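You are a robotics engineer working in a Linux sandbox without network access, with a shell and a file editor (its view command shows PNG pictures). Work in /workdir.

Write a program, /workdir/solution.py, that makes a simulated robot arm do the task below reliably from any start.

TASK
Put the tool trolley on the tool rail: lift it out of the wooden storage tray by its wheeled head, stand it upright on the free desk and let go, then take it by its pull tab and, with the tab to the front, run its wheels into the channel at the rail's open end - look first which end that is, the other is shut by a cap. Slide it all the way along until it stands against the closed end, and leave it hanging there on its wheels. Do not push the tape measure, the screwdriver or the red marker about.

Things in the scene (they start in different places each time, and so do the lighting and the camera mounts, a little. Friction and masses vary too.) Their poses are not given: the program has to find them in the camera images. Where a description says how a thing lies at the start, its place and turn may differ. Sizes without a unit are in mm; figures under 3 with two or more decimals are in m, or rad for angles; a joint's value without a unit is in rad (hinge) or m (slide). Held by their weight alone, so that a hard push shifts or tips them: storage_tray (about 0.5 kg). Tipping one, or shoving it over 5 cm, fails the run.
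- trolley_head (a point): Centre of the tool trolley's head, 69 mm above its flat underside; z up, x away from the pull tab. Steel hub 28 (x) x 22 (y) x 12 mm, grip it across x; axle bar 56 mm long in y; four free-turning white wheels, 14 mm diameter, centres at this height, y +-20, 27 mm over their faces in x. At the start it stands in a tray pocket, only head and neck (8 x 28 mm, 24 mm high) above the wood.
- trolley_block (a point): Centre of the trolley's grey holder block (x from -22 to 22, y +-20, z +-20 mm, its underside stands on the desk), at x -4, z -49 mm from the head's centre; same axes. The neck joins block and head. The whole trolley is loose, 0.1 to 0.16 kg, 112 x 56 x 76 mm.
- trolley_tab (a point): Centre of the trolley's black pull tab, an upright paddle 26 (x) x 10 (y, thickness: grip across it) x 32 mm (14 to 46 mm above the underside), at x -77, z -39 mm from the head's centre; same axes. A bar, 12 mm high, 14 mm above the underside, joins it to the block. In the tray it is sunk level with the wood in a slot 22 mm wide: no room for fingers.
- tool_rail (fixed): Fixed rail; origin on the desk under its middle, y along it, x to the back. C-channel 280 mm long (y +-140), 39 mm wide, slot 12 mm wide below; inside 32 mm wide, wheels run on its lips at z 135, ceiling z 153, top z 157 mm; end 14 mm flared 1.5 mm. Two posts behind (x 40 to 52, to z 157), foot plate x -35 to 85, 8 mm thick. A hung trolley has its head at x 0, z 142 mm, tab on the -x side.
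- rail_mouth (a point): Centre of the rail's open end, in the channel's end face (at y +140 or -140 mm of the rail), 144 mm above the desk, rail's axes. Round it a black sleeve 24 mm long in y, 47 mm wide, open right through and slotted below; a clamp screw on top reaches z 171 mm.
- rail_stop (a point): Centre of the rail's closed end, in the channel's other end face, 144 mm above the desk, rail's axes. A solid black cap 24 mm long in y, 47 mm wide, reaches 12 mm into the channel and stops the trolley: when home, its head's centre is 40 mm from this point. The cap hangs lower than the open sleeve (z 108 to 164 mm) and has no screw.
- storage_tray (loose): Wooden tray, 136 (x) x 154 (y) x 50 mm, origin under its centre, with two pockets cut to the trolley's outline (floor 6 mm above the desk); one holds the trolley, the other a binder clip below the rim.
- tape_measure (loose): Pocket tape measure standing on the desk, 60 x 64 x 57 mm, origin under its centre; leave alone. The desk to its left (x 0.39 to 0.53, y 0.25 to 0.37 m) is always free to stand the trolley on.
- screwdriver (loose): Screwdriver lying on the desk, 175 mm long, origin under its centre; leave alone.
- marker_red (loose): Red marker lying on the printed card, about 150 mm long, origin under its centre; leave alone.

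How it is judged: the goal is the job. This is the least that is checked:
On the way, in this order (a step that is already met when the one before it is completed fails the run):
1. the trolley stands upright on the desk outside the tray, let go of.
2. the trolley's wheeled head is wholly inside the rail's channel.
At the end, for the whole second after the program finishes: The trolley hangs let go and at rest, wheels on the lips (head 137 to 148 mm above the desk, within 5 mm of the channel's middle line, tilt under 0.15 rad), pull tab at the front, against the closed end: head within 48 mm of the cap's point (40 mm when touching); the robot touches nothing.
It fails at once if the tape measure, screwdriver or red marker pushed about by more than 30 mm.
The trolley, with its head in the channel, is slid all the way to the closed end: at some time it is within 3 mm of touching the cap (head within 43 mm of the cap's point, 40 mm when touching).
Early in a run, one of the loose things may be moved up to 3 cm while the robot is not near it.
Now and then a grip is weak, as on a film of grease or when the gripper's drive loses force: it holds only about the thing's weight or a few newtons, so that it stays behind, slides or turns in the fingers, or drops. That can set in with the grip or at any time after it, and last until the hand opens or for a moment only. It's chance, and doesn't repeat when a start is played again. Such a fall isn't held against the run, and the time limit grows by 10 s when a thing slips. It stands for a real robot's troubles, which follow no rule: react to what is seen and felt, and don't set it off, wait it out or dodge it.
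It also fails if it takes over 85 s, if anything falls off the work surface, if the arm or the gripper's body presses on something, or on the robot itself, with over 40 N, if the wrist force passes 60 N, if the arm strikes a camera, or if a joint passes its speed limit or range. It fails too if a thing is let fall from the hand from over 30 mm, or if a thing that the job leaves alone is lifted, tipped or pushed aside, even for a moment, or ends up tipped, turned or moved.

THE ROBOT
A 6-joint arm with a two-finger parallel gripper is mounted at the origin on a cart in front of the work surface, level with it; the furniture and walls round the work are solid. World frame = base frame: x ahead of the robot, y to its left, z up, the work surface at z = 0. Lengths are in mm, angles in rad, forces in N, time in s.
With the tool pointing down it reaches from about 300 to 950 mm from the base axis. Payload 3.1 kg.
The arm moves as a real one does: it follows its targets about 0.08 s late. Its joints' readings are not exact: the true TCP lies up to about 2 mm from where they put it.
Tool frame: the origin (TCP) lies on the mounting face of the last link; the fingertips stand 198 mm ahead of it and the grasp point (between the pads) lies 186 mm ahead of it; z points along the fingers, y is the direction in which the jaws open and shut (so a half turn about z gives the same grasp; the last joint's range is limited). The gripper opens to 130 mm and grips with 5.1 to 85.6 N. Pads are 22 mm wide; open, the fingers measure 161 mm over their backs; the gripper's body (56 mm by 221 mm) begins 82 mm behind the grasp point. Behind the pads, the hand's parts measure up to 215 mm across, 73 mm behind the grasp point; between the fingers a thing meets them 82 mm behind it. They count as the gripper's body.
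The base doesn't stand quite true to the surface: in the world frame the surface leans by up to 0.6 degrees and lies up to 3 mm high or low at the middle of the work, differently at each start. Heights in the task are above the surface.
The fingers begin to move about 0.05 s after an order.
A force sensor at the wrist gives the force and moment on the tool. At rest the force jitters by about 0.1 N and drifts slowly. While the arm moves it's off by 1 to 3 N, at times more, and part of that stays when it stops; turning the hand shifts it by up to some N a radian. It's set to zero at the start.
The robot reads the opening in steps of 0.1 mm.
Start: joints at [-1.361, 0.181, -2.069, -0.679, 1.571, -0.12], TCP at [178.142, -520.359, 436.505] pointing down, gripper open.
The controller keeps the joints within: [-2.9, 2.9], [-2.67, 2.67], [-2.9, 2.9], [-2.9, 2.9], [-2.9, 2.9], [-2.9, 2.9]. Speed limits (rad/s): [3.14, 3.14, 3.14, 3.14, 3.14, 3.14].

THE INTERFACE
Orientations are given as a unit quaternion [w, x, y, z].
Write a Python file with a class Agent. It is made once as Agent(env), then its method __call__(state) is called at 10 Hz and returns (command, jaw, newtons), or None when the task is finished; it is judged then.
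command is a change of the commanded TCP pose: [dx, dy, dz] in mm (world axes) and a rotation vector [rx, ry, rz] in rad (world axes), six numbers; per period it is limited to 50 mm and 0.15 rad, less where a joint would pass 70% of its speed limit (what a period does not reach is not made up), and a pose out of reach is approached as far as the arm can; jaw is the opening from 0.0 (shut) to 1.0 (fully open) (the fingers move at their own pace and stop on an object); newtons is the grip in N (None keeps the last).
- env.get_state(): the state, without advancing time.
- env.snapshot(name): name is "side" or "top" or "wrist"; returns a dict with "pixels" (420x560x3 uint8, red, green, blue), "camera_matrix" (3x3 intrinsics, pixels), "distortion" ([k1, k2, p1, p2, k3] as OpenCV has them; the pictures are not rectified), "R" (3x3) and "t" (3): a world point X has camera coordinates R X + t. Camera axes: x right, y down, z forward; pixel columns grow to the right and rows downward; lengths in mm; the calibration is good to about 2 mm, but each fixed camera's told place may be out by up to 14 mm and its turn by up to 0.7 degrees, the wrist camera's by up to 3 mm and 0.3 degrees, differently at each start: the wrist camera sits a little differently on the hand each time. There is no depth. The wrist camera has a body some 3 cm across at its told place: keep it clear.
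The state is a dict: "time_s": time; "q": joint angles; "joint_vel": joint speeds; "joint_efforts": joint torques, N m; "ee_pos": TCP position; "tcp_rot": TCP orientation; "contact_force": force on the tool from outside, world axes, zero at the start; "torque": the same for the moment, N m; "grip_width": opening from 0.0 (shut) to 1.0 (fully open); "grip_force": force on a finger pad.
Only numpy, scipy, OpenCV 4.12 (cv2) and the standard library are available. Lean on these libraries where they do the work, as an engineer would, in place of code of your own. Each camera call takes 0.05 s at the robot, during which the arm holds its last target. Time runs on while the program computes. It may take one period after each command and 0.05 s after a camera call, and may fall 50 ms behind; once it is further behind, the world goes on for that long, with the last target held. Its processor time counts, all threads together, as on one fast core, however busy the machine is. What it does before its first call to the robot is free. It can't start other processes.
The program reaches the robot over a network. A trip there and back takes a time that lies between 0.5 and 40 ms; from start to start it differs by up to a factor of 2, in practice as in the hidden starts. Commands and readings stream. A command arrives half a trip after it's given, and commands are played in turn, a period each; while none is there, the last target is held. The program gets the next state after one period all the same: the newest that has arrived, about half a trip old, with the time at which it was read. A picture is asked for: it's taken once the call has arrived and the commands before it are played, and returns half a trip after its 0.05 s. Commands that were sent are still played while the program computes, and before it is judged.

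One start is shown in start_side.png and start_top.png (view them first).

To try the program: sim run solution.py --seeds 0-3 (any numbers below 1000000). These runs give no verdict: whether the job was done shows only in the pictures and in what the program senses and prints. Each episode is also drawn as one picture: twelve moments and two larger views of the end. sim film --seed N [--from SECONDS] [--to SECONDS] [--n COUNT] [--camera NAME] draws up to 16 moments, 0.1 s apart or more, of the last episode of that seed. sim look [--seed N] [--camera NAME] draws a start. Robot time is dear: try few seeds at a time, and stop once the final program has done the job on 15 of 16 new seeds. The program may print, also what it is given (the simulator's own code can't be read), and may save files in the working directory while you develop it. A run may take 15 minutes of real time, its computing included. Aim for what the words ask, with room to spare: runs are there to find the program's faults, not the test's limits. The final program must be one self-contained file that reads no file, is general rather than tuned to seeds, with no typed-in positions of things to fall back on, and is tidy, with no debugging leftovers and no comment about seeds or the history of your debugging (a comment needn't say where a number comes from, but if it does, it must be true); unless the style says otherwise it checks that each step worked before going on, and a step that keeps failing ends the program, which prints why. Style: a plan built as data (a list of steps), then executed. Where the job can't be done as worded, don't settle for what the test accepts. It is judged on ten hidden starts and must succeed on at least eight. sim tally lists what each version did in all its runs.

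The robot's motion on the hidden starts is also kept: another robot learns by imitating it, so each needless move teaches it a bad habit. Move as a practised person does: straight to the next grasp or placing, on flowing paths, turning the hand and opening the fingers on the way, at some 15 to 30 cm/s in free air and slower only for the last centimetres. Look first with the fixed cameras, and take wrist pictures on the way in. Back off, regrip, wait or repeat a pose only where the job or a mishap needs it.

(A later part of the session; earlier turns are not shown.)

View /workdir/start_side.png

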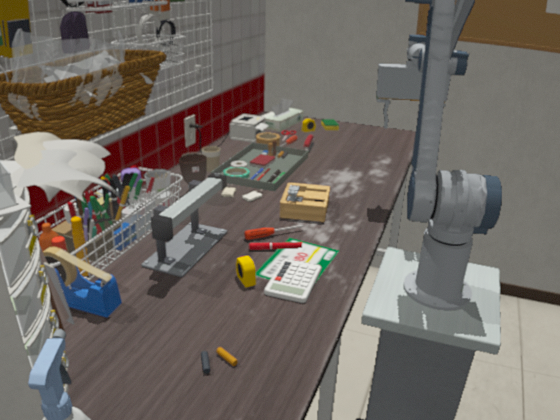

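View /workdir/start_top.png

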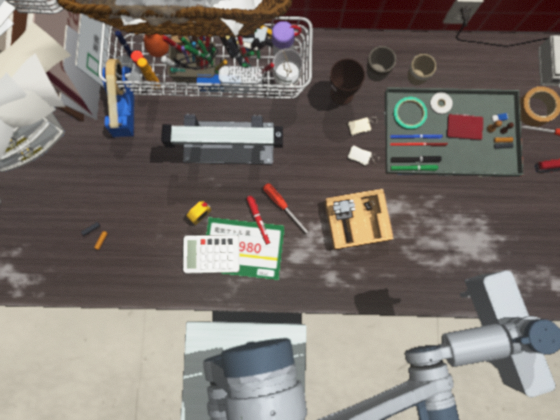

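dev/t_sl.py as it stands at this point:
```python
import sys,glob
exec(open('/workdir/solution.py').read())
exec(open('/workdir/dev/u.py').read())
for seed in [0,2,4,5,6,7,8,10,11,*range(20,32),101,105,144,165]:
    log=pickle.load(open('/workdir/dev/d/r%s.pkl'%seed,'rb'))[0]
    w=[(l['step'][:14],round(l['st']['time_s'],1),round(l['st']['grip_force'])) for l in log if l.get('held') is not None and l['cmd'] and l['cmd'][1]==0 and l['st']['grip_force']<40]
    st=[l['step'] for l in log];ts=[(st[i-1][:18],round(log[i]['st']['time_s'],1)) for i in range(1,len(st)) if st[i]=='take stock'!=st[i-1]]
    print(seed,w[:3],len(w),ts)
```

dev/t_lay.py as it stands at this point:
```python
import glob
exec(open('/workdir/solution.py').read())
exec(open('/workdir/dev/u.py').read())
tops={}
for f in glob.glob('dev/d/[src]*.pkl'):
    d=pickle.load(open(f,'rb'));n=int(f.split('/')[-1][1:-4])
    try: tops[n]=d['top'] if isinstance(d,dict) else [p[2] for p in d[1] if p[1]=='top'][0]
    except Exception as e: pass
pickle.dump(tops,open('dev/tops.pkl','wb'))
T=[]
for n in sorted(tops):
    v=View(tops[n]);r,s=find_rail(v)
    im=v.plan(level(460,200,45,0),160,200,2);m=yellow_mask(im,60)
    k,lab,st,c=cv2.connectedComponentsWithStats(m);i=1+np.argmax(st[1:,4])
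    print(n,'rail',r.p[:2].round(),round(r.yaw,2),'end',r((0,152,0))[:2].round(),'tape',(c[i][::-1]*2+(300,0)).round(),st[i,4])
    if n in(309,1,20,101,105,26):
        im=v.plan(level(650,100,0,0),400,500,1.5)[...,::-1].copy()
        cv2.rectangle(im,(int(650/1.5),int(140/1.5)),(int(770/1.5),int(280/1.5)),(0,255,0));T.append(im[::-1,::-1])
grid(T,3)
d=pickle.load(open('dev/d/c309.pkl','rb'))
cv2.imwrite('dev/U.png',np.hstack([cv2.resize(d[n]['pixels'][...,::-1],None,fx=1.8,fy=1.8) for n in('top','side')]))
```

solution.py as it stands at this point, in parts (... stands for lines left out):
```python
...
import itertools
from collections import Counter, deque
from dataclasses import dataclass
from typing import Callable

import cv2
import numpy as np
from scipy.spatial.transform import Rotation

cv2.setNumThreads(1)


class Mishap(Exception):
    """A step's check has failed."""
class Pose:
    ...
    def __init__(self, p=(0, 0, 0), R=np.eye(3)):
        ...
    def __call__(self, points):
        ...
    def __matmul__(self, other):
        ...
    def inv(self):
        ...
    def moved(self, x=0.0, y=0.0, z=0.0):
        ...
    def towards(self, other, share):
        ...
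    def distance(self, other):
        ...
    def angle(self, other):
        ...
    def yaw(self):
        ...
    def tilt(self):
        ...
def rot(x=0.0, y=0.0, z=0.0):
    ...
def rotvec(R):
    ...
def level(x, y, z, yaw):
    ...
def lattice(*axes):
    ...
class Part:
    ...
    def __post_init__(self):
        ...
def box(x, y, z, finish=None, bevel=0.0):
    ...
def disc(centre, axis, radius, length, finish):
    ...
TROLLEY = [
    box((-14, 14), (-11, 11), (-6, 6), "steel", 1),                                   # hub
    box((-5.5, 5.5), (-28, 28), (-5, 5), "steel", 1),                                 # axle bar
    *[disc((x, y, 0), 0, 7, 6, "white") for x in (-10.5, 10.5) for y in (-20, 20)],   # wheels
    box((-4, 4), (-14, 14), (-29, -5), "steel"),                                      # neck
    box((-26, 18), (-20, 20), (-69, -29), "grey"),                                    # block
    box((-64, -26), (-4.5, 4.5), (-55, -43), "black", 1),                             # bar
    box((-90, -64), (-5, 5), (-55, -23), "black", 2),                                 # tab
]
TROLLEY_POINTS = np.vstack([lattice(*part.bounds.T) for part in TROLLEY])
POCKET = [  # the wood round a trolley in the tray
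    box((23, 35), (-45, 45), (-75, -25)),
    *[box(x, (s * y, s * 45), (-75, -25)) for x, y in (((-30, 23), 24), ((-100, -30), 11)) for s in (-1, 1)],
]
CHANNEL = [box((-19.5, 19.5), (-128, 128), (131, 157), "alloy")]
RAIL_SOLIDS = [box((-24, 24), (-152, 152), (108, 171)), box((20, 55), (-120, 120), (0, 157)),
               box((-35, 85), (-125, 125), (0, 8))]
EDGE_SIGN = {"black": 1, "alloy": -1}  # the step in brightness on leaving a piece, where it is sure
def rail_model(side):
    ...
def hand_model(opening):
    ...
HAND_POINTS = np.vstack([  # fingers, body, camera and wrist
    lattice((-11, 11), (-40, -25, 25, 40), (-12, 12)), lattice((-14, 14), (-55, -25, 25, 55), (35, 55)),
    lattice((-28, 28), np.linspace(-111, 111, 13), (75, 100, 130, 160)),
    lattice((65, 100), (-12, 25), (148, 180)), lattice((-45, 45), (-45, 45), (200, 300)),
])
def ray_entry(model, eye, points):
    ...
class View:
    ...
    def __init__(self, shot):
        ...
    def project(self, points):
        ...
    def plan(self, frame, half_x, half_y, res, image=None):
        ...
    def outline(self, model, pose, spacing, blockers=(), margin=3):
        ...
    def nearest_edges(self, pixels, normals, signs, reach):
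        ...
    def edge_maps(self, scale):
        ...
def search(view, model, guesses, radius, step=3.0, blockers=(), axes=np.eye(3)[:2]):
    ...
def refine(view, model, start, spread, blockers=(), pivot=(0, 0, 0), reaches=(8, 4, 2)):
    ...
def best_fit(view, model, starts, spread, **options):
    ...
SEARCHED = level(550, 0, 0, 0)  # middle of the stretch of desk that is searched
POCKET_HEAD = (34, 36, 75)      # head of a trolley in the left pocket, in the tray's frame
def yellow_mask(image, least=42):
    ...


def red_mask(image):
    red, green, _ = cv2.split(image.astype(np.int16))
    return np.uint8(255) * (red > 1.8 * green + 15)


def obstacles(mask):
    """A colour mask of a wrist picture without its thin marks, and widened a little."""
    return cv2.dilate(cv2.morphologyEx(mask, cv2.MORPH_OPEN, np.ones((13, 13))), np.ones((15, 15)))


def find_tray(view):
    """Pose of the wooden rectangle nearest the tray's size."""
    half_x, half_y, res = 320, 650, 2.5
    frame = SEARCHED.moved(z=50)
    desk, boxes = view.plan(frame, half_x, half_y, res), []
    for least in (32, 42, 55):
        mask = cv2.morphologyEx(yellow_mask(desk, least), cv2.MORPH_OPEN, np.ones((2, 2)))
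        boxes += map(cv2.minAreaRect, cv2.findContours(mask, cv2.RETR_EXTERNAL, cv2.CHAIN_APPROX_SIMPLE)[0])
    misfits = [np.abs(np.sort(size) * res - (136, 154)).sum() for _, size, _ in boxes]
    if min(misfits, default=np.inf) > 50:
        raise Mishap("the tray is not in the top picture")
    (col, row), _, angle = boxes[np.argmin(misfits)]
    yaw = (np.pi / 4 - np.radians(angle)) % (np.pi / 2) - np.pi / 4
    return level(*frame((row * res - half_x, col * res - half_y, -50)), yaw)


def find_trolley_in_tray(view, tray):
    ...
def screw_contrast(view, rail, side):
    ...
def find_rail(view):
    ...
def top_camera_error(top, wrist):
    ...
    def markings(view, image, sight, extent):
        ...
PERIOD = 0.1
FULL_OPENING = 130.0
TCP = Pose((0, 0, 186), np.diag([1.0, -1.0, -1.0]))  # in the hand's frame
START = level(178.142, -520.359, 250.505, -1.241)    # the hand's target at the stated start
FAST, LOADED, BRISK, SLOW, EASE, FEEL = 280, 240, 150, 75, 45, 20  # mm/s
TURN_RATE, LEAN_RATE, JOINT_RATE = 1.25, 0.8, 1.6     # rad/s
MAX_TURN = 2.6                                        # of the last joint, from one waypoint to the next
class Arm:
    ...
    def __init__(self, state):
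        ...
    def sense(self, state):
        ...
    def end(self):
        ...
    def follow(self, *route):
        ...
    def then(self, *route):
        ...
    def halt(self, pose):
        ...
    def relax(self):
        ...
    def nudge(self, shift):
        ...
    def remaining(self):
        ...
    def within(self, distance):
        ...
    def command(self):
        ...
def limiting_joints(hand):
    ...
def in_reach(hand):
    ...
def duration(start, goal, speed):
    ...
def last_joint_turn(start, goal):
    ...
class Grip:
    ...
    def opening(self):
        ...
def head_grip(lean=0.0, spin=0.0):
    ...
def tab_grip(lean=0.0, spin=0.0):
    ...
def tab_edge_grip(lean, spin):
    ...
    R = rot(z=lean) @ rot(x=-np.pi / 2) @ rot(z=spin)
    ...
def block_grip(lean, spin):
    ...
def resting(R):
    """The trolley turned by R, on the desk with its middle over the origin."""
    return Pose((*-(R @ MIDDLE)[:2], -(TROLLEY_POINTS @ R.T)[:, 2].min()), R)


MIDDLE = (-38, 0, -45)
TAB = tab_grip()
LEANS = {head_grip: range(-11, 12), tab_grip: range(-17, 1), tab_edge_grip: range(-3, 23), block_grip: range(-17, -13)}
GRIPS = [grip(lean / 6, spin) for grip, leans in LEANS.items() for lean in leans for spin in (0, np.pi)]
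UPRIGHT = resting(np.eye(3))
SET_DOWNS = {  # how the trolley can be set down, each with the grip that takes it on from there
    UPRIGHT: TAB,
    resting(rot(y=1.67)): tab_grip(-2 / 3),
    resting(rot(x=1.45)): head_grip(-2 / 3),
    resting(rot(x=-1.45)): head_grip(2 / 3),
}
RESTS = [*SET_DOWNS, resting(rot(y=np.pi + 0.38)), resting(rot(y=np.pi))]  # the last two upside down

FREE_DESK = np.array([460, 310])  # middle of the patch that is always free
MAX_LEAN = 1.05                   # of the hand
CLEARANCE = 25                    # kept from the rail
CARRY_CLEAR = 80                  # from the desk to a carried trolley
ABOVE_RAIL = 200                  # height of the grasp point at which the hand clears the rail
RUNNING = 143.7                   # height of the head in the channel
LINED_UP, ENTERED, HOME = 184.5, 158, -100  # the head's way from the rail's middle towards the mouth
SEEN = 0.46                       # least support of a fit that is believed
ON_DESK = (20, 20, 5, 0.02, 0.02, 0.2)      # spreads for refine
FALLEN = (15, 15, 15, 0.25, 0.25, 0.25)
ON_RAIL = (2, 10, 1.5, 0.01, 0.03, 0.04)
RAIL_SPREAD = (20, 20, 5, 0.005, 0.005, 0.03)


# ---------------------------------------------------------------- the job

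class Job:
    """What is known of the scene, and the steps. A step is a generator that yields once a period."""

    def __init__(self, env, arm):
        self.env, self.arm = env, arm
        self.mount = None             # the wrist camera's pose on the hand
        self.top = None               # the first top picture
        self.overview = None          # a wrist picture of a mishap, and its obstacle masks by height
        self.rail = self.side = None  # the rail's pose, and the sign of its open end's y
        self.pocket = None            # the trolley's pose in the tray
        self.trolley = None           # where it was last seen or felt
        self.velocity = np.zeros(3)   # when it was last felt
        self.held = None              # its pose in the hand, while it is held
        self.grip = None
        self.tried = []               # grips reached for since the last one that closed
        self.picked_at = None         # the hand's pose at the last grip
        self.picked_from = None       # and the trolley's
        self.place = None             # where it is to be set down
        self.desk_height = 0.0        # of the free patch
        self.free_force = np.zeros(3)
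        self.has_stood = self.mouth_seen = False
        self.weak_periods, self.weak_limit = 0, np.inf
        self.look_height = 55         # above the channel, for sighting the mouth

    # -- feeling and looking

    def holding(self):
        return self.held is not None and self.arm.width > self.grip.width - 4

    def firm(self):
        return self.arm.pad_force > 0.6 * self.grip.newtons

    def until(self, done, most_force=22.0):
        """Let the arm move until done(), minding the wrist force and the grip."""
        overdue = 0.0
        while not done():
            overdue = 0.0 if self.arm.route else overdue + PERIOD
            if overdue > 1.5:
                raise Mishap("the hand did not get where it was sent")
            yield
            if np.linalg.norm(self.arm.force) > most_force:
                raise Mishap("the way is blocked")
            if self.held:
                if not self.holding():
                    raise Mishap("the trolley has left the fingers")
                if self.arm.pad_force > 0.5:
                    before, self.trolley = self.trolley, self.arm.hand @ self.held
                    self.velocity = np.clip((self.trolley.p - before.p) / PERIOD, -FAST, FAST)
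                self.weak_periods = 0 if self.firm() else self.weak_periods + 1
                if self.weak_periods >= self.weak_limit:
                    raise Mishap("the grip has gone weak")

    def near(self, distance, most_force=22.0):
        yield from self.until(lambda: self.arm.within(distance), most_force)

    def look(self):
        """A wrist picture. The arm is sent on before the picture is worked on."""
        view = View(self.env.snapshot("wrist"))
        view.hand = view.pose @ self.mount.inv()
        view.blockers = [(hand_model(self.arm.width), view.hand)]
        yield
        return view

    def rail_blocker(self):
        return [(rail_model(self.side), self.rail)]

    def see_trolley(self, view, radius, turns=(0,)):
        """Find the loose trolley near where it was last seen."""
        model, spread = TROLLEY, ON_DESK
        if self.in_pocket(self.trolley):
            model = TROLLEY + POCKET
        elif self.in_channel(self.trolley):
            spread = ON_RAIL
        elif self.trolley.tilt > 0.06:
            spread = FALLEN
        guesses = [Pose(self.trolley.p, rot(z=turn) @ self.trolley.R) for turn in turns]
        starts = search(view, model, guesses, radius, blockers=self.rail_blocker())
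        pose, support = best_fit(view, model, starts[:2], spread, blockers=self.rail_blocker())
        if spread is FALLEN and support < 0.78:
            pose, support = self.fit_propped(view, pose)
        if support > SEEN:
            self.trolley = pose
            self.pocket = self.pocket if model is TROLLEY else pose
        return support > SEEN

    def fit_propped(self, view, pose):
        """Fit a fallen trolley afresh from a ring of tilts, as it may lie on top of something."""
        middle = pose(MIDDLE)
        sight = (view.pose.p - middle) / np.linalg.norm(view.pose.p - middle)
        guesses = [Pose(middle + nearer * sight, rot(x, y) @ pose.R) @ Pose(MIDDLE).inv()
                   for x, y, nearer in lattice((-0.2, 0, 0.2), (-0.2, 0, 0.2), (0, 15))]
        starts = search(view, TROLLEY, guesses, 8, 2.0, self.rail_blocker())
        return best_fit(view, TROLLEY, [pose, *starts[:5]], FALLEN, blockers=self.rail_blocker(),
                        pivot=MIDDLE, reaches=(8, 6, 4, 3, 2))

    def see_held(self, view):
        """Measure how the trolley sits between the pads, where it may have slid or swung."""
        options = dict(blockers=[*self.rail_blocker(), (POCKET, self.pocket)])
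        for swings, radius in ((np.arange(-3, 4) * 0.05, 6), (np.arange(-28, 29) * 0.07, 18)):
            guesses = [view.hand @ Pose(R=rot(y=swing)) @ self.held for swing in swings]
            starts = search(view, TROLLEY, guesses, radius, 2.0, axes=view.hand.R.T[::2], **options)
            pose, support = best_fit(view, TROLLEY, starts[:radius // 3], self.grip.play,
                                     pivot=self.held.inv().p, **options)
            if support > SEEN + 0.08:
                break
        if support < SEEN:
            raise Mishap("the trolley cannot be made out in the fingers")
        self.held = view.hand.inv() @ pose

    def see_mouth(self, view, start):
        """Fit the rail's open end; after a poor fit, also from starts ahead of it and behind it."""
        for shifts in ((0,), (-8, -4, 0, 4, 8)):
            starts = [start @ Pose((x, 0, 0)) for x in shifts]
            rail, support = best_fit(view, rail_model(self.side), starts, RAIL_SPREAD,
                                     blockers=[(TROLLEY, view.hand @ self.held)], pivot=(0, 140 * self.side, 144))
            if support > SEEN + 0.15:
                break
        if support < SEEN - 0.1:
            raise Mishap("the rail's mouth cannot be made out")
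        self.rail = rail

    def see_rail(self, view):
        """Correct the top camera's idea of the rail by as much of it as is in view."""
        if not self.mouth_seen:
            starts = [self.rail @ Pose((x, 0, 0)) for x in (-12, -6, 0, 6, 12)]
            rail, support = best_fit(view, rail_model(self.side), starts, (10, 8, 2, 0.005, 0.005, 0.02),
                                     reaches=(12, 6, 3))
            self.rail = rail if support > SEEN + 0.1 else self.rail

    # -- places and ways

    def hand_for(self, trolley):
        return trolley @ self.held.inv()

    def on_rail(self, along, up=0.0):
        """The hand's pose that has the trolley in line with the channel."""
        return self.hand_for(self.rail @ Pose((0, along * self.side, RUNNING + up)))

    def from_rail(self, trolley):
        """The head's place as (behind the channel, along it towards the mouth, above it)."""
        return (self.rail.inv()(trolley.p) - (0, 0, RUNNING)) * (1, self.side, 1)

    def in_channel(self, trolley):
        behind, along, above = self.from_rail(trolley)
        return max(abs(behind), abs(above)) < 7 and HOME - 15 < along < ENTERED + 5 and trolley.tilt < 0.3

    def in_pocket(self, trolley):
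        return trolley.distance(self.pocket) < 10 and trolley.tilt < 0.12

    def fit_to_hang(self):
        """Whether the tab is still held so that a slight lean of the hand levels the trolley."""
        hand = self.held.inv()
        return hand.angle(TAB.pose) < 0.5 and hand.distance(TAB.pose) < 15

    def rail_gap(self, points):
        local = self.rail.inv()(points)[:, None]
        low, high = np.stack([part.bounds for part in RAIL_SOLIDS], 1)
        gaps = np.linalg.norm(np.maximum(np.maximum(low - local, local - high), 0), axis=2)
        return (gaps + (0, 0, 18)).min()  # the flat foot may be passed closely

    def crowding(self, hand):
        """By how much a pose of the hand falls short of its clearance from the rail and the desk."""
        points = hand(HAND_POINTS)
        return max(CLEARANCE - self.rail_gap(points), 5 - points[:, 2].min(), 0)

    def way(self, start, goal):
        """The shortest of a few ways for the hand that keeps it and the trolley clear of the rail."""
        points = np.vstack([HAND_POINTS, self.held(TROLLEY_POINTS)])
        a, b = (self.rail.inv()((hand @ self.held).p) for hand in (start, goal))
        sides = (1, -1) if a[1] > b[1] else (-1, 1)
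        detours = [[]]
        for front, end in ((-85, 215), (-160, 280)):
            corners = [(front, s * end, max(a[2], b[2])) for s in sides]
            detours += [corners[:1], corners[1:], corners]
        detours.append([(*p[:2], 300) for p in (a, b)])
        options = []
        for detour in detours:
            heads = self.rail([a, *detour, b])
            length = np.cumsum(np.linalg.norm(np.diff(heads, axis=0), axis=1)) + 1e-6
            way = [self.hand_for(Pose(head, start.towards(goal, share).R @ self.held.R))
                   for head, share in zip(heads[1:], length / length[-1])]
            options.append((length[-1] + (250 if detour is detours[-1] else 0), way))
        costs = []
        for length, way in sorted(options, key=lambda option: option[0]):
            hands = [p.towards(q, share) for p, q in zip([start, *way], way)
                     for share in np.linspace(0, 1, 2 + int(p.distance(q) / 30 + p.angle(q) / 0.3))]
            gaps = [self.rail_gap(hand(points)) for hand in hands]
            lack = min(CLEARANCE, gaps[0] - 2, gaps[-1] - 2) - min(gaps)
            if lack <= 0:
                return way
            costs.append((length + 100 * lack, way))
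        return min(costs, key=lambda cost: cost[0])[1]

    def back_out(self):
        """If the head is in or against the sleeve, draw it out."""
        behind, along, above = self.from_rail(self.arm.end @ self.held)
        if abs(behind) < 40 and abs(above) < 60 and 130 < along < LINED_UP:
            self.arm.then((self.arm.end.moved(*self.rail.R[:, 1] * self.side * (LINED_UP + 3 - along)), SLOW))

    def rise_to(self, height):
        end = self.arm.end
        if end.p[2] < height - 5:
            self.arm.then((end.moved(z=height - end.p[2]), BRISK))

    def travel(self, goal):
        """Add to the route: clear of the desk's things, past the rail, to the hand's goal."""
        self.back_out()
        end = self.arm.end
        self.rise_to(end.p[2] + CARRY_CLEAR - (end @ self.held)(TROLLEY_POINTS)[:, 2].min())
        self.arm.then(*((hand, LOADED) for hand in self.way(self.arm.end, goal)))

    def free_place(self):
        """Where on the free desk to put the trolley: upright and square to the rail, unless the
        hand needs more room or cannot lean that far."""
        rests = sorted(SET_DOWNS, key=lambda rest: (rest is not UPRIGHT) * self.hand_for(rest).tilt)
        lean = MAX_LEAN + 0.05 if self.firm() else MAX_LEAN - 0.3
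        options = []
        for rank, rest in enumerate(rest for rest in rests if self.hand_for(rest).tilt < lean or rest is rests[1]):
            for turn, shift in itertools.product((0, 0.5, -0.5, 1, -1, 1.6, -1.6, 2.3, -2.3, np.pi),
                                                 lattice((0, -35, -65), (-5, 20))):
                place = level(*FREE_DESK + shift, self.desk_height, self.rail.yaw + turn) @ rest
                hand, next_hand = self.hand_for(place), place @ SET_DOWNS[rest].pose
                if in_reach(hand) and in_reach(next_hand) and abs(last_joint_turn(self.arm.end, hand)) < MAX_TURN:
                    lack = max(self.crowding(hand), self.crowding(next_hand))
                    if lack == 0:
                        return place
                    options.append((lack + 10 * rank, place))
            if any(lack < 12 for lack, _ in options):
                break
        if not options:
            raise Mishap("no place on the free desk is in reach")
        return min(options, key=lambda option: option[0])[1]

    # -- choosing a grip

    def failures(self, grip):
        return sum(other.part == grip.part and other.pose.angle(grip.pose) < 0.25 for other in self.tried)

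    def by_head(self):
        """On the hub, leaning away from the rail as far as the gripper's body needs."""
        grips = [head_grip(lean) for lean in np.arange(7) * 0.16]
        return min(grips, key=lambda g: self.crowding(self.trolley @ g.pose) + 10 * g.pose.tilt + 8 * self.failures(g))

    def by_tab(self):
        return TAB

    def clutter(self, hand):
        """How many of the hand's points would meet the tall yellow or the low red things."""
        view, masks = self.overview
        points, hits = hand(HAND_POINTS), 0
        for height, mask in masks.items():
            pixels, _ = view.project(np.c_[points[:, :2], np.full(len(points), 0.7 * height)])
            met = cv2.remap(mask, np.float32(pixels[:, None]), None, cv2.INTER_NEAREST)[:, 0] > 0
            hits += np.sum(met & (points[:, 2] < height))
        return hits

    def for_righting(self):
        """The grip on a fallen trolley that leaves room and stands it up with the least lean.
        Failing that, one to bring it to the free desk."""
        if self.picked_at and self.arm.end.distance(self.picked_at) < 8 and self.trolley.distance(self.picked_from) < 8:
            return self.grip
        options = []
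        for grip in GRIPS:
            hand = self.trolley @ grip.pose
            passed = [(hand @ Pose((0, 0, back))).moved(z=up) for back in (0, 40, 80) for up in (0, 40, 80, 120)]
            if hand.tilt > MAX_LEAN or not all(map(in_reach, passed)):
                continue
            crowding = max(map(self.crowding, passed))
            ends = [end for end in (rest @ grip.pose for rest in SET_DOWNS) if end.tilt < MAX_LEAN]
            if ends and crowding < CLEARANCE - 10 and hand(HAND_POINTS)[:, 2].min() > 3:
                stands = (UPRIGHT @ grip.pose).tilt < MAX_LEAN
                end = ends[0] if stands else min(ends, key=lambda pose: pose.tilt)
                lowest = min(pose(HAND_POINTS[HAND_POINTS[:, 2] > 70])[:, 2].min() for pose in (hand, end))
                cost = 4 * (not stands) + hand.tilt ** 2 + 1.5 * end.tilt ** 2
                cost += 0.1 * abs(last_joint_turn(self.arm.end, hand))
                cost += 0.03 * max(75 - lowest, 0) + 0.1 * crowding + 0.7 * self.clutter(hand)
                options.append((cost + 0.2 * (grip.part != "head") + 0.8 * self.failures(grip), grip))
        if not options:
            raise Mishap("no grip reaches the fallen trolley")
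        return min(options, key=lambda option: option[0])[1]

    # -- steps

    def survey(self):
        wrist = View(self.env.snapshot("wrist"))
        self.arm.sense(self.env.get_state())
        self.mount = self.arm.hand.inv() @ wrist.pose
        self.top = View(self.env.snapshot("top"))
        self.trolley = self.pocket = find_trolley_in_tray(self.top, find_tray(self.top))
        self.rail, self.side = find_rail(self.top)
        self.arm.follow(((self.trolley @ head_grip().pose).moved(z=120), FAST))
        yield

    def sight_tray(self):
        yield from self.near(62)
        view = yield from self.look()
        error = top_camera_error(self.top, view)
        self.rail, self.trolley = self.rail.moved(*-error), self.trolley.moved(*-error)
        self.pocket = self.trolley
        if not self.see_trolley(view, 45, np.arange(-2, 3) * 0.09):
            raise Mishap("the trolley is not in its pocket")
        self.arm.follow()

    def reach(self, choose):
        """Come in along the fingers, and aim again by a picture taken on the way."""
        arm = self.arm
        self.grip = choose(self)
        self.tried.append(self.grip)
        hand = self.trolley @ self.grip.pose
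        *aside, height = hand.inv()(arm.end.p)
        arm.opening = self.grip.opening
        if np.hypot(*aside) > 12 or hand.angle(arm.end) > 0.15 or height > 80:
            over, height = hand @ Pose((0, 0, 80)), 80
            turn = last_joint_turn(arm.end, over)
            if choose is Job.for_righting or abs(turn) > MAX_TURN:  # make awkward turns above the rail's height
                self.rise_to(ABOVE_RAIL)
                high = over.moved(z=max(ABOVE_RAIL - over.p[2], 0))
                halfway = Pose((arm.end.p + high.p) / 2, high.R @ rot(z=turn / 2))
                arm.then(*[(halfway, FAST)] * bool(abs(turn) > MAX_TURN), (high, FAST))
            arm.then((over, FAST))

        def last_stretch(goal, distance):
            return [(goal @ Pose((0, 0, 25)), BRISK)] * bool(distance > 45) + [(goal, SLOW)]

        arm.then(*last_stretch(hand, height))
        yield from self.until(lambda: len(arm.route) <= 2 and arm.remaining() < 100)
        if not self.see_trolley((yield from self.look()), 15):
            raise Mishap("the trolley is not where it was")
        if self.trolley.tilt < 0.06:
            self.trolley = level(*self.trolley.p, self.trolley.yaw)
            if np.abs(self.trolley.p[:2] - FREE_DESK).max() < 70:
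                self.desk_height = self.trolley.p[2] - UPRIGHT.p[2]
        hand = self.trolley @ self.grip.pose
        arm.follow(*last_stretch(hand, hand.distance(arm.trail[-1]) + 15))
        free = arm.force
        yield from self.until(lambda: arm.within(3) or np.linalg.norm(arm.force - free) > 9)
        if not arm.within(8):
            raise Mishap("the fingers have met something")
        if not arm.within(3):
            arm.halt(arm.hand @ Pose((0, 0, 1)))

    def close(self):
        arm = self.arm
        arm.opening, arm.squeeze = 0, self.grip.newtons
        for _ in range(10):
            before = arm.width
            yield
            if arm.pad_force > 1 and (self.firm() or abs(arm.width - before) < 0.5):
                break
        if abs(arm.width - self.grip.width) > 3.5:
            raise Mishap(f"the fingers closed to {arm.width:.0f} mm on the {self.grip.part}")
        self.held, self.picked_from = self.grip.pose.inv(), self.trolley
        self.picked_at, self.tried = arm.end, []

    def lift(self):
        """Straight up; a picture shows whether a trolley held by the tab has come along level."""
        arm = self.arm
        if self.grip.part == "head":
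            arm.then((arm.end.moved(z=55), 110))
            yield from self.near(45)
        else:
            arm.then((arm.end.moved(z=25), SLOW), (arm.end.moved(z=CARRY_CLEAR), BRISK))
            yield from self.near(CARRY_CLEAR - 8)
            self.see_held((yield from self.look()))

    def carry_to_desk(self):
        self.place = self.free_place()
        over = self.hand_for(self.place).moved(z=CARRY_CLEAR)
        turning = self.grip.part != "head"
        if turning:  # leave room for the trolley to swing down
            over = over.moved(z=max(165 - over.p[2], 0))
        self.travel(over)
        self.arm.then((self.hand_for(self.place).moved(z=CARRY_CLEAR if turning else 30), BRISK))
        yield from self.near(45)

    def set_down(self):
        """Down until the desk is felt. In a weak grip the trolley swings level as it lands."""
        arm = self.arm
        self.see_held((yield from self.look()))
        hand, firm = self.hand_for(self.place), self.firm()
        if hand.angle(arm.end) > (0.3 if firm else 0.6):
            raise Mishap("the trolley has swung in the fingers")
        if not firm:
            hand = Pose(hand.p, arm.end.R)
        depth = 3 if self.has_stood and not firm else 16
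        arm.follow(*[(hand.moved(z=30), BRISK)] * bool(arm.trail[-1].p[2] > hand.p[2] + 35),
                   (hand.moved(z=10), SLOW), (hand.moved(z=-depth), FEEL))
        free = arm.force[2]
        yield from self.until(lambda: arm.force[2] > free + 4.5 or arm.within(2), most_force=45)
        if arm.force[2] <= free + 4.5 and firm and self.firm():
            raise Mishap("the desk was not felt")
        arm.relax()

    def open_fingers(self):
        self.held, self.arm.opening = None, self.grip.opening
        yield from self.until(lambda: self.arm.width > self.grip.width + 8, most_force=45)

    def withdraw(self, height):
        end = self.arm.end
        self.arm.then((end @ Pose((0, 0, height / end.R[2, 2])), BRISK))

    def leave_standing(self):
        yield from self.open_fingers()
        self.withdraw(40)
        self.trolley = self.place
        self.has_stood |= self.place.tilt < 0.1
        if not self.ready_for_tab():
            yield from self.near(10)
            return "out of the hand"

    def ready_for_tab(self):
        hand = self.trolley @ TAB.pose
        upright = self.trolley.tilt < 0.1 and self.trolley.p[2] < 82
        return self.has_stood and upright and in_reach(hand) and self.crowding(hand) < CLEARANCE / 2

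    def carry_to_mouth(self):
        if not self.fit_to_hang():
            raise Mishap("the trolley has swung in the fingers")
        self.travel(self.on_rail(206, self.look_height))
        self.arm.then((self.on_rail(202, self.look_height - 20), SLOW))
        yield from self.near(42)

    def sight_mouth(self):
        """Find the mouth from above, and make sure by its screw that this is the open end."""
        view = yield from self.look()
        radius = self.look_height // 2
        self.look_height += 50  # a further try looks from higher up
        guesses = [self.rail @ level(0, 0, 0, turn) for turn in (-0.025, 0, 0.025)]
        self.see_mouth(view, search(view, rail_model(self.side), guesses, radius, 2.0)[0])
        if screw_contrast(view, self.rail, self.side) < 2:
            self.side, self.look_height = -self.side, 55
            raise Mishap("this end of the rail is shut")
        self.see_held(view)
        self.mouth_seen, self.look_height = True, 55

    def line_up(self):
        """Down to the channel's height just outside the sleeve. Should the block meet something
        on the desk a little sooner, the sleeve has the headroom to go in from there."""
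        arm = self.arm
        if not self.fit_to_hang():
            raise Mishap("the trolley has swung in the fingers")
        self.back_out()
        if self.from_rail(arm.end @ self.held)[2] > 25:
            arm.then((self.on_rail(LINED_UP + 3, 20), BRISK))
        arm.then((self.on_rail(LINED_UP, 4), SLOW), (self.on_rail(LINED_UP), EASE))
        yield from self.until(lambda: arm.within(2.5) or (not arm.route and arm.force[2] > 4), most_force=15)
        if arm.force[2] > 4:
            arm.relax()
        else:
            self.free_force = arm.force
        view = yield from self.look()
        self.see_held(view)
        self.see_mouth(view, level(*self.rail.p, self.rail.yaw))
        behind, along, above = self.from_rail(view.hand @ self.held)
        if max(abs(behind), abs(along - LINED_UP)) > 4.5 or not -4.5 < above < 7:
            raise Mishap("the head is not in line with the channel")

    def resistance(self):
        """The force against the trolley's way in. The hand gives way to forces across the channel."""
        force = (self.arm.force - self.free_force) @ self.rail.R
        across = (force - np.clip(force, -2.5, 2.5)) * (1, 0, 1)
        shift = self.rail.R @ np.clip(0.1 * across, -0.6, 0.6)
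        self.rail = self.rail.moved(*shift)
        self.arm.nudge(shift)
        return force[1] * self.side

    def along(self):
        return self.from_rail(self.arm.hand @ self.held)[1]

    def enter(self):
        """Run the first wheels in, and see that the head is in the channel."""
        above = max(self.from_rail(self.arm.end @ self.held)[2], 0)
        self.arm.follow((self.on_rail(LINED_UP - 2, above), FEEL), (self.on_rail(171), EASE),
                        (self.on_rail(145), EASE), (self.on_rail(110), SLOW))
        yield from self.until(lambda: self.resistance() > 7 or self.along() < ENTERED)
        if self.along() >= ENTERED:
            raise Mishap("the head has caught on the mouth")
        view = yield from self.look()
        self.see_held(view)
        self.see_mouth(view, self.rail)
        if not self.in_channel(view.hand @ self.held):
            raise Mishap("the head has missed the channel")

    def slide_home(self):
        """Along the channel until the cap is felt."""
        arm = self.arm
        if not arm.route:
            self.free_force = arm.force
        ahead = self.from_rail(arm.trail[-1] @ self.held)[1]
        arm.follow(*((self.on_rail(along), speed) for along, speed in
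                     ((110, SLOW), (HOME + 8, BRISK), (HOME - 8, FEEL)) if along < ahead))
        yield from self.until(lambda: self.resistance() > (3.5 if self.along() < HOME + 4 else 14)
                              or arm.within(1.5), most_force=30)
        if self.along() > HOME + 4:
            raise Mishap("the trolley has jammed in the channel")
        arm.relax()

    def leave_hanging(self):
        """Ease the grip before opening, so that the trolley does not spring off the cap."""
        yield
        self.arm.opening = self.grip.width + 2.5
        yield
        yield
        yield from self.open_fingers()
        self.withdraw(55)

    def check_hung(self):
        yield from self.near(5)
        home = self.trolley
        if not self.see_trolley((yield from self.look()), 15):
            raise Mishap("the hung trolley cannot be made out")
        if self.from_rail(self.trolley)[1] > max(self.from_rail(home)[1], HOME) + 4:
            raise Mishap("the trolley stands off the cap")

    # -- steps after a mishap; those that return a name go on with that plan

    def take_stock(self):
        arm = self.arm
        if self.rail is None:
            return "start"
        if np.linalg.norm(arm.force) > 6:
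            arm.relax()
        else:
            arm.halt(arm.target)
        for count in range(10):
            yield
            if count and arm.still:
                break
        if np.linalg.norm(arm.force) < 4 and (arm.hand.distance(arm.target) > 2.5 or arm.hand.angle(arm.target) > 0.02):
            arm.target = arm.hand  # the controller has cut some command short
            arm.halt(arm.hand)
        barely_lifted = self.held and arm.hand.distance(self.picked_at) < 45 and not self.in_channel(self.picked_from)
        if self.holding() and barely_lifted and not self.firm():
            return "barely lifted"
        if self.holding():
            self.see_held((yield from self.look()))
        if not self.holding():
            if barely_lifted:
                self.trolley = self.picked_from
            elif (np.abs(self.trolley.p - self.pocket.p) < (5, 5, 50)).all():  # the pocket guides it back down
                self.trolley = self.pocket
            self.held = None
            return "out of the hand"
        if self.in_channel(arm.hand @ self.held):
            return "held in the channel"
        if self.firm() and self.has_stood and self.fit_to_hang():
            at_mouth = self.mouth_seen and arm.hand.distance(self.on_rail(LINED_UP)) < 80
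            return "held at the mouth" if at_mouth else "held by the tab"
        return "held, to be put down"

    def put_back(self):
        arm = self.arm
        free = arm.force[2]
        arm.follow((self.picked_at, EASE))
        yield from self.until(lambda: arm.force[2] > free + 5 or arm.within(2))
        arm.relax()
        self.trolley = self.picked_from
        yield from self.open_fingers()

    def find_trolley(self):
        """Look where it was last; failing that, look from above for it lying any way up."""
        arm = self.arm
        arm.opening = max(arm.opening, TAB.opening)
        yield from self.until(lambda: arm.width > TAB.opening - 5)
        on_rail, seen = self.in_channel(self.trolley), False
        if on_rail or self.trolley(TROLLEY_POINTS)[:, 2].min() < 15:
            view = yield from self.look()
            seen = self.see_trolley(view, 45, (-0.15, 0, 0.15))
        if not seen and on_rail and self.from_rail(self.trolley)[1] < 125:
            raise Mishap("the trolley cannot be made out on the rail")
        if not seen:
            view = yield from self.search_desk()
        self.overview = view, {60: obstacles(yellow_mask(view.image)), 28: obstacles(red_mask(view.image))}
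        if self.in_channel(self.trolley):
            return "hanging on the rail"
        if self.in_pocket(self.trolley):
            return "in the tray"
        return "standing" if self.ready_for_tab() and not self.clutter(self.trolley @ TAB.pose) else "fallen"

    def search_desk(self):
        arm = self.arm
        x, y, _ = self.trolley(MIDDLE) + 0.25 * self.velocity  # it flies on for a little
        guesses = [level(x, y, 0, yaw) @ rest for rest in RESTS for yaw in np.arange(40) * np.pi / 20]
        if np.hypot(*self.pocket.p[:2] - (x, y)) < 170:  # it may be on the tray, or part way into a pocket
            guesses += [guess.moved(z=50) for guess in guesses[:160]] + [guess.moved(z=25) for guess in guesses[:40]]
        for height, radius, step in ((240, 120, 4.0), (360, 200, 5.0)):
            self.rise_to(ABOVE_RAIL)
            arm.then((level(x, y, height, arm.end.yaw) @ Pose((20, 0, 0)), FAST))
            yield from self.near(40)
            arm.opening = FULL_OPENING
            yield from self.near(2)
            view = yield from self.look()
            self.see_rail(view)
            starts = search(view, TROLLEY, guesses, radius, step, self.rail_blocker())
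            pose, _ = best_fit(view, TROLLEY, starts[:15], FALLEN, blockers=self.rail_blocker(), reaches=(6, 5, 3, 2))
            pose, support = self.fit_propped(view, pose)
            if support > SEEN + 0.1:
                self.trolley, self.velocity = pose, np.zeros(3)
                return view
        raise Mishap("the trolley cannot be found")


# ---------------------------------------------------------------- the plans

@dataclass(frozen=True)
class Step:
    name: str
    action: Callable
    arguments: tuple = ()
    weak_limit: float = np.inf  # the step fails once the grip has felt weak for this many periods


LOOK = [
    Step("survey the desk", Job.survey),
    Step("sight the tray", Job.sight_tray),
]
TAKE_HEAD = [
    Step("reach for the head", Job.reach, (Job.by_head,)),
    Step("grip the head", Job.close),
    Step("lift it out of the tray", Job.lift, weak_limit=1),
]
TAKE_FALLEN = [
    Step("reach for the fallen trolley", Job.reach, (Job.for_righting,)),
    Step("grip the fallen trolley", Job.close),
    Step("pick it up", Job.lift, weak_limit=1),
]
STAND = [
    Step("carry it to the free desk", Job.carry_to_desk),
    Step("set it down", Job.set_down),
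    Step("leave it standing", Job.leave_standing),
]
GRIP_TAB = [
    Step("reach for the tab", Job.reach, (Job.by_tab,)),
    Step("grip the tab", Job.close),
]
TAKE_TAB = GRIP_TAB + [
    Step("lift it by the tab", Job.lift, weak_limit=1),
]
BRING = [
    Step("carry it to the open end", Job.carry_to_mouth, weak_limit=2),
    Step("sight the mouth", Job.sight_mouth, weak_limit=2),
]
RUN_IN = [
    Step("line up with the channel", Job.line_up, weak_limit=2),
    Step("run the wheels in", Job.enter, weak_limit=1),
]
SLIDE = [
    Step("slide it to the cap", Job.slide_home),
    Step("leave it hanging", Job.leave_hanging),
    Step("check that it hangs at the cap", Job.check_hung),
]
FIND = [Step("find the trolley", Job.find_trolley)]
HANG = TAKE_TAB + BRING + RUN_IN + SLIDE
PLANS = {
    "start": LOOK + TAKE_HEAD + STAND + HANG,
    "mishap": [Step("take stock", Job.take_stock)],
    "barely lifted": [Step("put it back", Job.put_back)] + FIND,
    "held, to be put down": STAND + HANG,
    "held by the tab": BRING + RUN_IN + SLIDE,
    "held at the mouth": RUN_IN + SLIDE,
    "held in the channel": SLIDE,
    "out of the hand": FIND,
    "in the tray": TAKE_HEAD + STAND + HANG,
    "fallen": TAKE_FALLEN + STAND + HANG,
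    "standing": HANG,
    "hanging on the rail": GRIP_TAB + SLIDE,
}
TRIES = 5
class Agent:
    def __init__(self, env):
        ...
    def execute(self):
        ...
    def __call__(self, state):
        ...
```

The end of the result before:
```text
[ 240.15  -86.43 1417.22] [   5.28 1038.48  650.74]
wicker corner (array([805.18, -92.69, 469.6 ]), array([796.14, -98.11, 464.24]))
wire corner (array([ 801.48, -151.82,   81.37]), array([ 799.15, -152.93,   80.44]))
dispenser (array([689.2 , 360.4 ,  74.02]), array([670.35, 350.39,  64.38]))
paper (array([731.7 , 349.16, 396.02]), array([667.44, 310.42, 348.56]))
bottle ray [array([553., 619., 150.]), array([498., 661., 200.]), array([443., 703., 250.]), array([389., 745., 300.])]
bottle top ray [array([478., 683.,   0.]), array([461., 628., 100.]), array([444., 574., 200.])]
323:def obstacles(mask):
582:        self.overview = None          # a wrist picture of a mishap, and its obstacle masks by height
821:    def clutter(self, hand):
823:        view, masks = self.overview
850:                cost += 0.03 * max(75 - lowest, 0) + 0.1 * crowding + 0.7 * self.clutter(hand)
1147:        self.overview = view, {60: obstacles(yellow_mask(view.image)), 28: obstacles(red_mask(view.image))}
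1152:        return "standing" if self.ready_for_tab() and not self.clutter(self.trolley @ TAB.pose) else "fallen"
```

```bash
cd /workdir && cp solution.py dev/v2_solution.py && python3 - <<'P'
s=open('solution.py').read()
def rep(a,b):
    global s
    assert s.count(a)==1,a
    s=s.replace(a,b)
def between(a,b): return s[s.index(a):s.index(b)]
rep("from scipy.spatial.transform","from scipy.spatial.distance import cdist\nfrom scipy.spatial.transform")
rep(between("def obstacles(mask)","def find_tray"),'''def find_things(view, centre, half=180, res=4):
    """Points (x, y, height) on the tall yellow things and the low red ones round a centre."""
    things = []
    for mask, height in ((yellow_mask, 62), (red_mask, 28)):
        blobs = mask(view.plan(Pose((*centre, 0.6 * height)), half, half, res))
        cells = np.argwhere(cv2.morphologyEx(blobs, cv2.MORPH_OPEN, np.ones((3, 3))))
        things.append(np.c_[cells * res - half + centre, np.full(len(cells), height)])
    return np.vstack(things)


def thing_gaps(points, things):
    """Each point's level distance from the things that reach its height."""
    return cdist(points[:, :2], things[:, :2]).min(1, where=points[:, 2:] < things[:, 2], initial=np.inf)


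''')
rep('''FREE_DESK = np.array([460, 310])  # middle of the patch that is always free
''','''FREE_DESK = np.array([460, 310])  # middle of the patch said to be free; it is looked at all the same
SHIFTS = sorted([*lattice((0, -35, -65), (-5, 20, -35)), *lattice((35, 70), (-5, 20, -35)),
                 *lattice((0, 35), (50,))], key=np.linalg.norm)  # of the trolley's place from there
ROOM = (690, 560)                 # the hand's greatest x and y, short of the furniture
''')
rep('''CLEARANCE = 25                    # kept from the rail
''','''CLEARANCE = 25                    # kept from the rail and the loose things
''')
rep('''        self.overview = None          # a wrist picture of a mishap, and its obstacle masks by height
''','''        self.top_error = np.zeros(3)  # how far the top camera misplaces things
        self.on_free_desk = None      # the loose things on and round the free desk
        self.nearby = None            # and those round the trolley after a mishap
''')
rep('''        """By how much a pose of the hand falls short of its clearance from the rail and the desk."""
        points = hand(HAND_POINTS)
        return max(CLEARANCE - self.rail_gap(points), 5 - points[:, 2].min(), 0)
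''','''        """By how much a pose of the hand falls short of its clearance from rail, desk and furniture."""
        points = hand(HAND_POINTS)
        return max(CLEARANCE - self.rail_gap(points), 5 - points[:, 2].min(), *(points[:, :2].max(0) - ROOM), 0)
''')
rep(between("    def free_place(self)","    # -- choosing a grip"),'''    def lack_of_room(self, place, hands):
        """By how much the trolley at a place, or the hands that deal with it there, lack clearance."""
        trolley = place(TROLLEY_POINTS)
        points = np.vstack([trolley, *(hand(HAND_POINTS) for hand in hands)])
        return max(*map(self.crowding, hands), CLEARANCE - self.rail_gap(trolley),
                   CLEARANCE - thing_gaps(points, self.on_free_desk).min())

    def free_place(self):
        """Where on the free desk to put the trolley: in the middle, upright and square to the rail,
        unless something is in the way or the hand cannot lean that far."""
        rests = sorted(SET_DOWNS, key=lambda rest: (rest is not UPRIGHT) * self.hand_for(rest).tilt)
        lean = MAX_LEAN + 0.05 if self.firm() else MAX_LEAN - 0.3
        options = []
        for rank, rest in enumerate(rest for rest in rests if self.hand_for(rest).tilt < lean or rest is rests[1]):
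            for turn, shift in itertools.product((0, 0.5, -0.5, 1, -1, 1.6, -1.6, 2.3, -2.3, np.pi), SHIFTS):
                place = level(*FREE_DESK + shift, self.desk_height, self.rail.yaw + turn) @ rest
                hands = [self.hand_for(place), *(place @ SET_DOWNS[rest].pose @ Pose((0, 0, back)) for back in (0, 80))]
                if all(map(in_reach, hands)) and abs(last_joint_turn(self.arm.end, hands[0])) < MAX_TURN:
                    lack = self.lack_of_room(place, hands)
                    if lack == 0:
                        return place
                    options.append((lack + 10 * rank, place))
            if any(lack < 12 for lack, _ in options):
                break
        if not options:
            raise Mishap("no place on the free desk is in reach")
        return min(options, key=lambda option: option[0])[1]

''')
rep(between("    def clutter(self","    def for_righting"),'''    def clutter(self, hand):
        """How many of the hand's points would meet the things round the trolley."""
        return np.sum(thing_gaps(hand(HAND_POINTS), self.nearby) < 7)

''')
rep('''        error = top_camera_error(self.top, view)
        self.rail, self.trolley = self.rail.moved(*-error), self.trolley.moved(*-error)
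''','''        self.top_error = top_camera_error(self.top, view)
        self.rail, self.trolley = self.rail.moved(*-self.top_error), self.trolley.moved(*-self.top_error)
''')
rep('''    def close(self):
''','''    def sight_free_desk(self):
        """A fresh top picture, taken while the fingers close."""
        self.arm.opening, self.arm.squeeze = 0, self.grip.newtons
        yield
        self.on_free_desk = find_things(View(self.env.snapshot("top")), FREE_DESK) - self.top_error

    def close(self):
''')
rep('''    Step("grip the head", Job.close),
''','''    Step("see what stands on the free desk", Job.sight_free_desk),
    Step("grip the head", Job.close),
''')
rep('''            raise Mishap("the desk was not felt")
''','''            raise Mishap("the desk was not felt")
        if arm.hand.p[2] > hand.p[2] + 12 and firm and self.firm():
            self.on_free_desk = np.vstack([self.on_free_desk, self.trolley(TROLLEY_POINTS)])
            raise Mishap("the trolley has met something above the desk")
''')
rep('''        self.overview = view, {60: obstacles(yellow_mask(view.image)), 28: obstacles(red_mask(view.image))}
''','''        self.nearby = find_things(view, self.trolley(MIDDLE)[:2])
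''')
open('solution.py','w').write(s)
P
cat > dev/t_fp.py <<'P'
exec(open('/workdir/solution.py').read())
exec(open('/workdir/dev/u.py').read())
tops=pickle.load(open('dev/tops.pkl','rb'));T=[]
class A: pad_force=60;width=28
for n in sorted(tops):
    v=View(tops[n]);j=Job(None,A());j.rail,j.side=find_rail(v)
    j.trolley=j.pocket=find_trolley_in_tray(v,find_tray(v));j.grip=j.by_head();j.held=j.grip.pose.inv();j.arm.end=j.trolley@j.grip.pose
    t=time.process_time();j.on_free_desk=find_things(v,FREE_DESK);t1=time.process_time();p=j.free_place();t2=time.process_time()
    hands=[j.hand_for(p),p@TAB.pose]
    print(n,'lean %.2f'%j.grip.pose.tilt,(p(MIDDLE)[:2]-FREE_DESK).round(),'turn %.1f'%(p.yaw-j.rail.yaw),'lack',round(j.lack_of_room(p,hands),1),len(j.on_free_desk),'%.0f %.0f ms'%(1e3*(t1-t),1e3*(t2-t1)))
    im=v.plan(Pose((*FREE_DESK,30)),180,180,1.5)[...,::-1].copy()
    for P,c in((j.on_free_desk,(255,0,255)),(p(TROLLEY_POINTS),(0,255,0))):
        for q in P: cv2.circle(im,tuple(((q[:2]-FREE_DESK+180)/1.5)[::-1].astype(int)),1,c,-1)
    T.append(im[::-1,::-1])
grid(T,7)
P
python3 dev/t_fp.py
```

View /workdir/dev/T.png

```text
0 lean 0.00 [ 0. -5.] turn -0.0 lack 0 178 1 2 ms
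1 lean 0.00 [ 0. -5.] turn 0.0 lack 0 167 1 2 ms
2 lean 0.00 [ 0. -5.] turn 0.0 lack 0 179 1 2 ms
3 lean 0.00 [ 0. 20.] turn 0.0 lack 0 178 1 3 ms
4 lean 0.00 [ 0. -5.] turn 0.0 lack 0 97 1 1 ms
5 lean 0.00 [ 0. 20.] turn 0.0 lack 0 152 1 3 ms
6 lean 0.00 [ 0. -5.] turn 0.0 lack 0 169 1 2 ms
7 lean 0.00 [-35.  -5.] turn 0.0 lack 0 170 1 5 ms
8 lean 0.00 [ 0. -5.] turn 0.0 lack 0 147 1 1 ms
9 lean 0.00 [ 0. -5.] turn 0.0 lack 0 171 1 2 ms
10 lean 0.00 [ 0. -5.] turn -0.0 lack 0 190 1 2 ms
11 lean 0.00 [ 0. -5.] turn -0.0 lack 0 163 1 2 ms
12 lean 0.00 [ 0. -5.] turn 0.0 lack 0 185 1 2 ms
13 lean 0.00 [ 0. -5.] turn 0.0 lack 0 158 1 2 ms
14 lean 0.00 [ 0. 20.] turn 0.0 lack 0 171 1 3 ms
15 lean 0.00 [ 0. 20.] turn 0.0 lack 0 171 1 3 ms
20 lean 0.00 [ 0. -5.] turn 0.0 lack 0 130 1 1 ms
21 lean 0.00 [ 0. -5.] turn 0.0 lack 0 162 1 2 ms
22 lean 0.00 [ 0. -5.] turn 0.0 lack 0 178 1 2 ms
23 lean 0.00 [ 0. 50.] turn -0.0 lack 0 171 1 14 ms
24 lean 0.00 [ 0. -5.] turn 0.0 lack 0 172 1 2 ms
25 lean 0.00 [ 0. -5.] turn 0.0 lack 0 147 1 2 ms
26 lean 0.96 [ 0. 20.] turn -0.0 lack 0 151 1 3 ms
27 lean 0.00 [ 0. 20.] turn 0.0 lack 0 173 1 3 ms
28 lean 0.00 [ 0. -5.] turn 0.0 lack 0 178 1 2 ms
29 lean 0.00 [ 0. -5.] turn 0.0 lack 0 120 1 1 ms
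30 lean 0.00 [ 0. -5.] turn 0.0 lack 0 168 1 2 ms
31 lean 0.00 [ 0. -5.] turn 0.0 lack 0 175 1 2 ms
101 lean 0.00 [-65.  -5.] turn 0.5 lack 0 123 1 38 ms
105 lean 0.00 [ 0. -5.] turn 0.0 lack 0 167 1 2 ms
144 lean 0.32 [ 0. -5.] turn 0.0 lack 0 262 1 2 ms
165 lean 0.00 [ 0. -5.] turn 0.0 lack 0 256 1 2 ms
206 lean 0.00 [ 0. -5.] turn 0.0 lack 0 178 1 2 ms
309 lean 0.00 [70. -5.] turn 0.0 lack 0 255 1 23 ms
```

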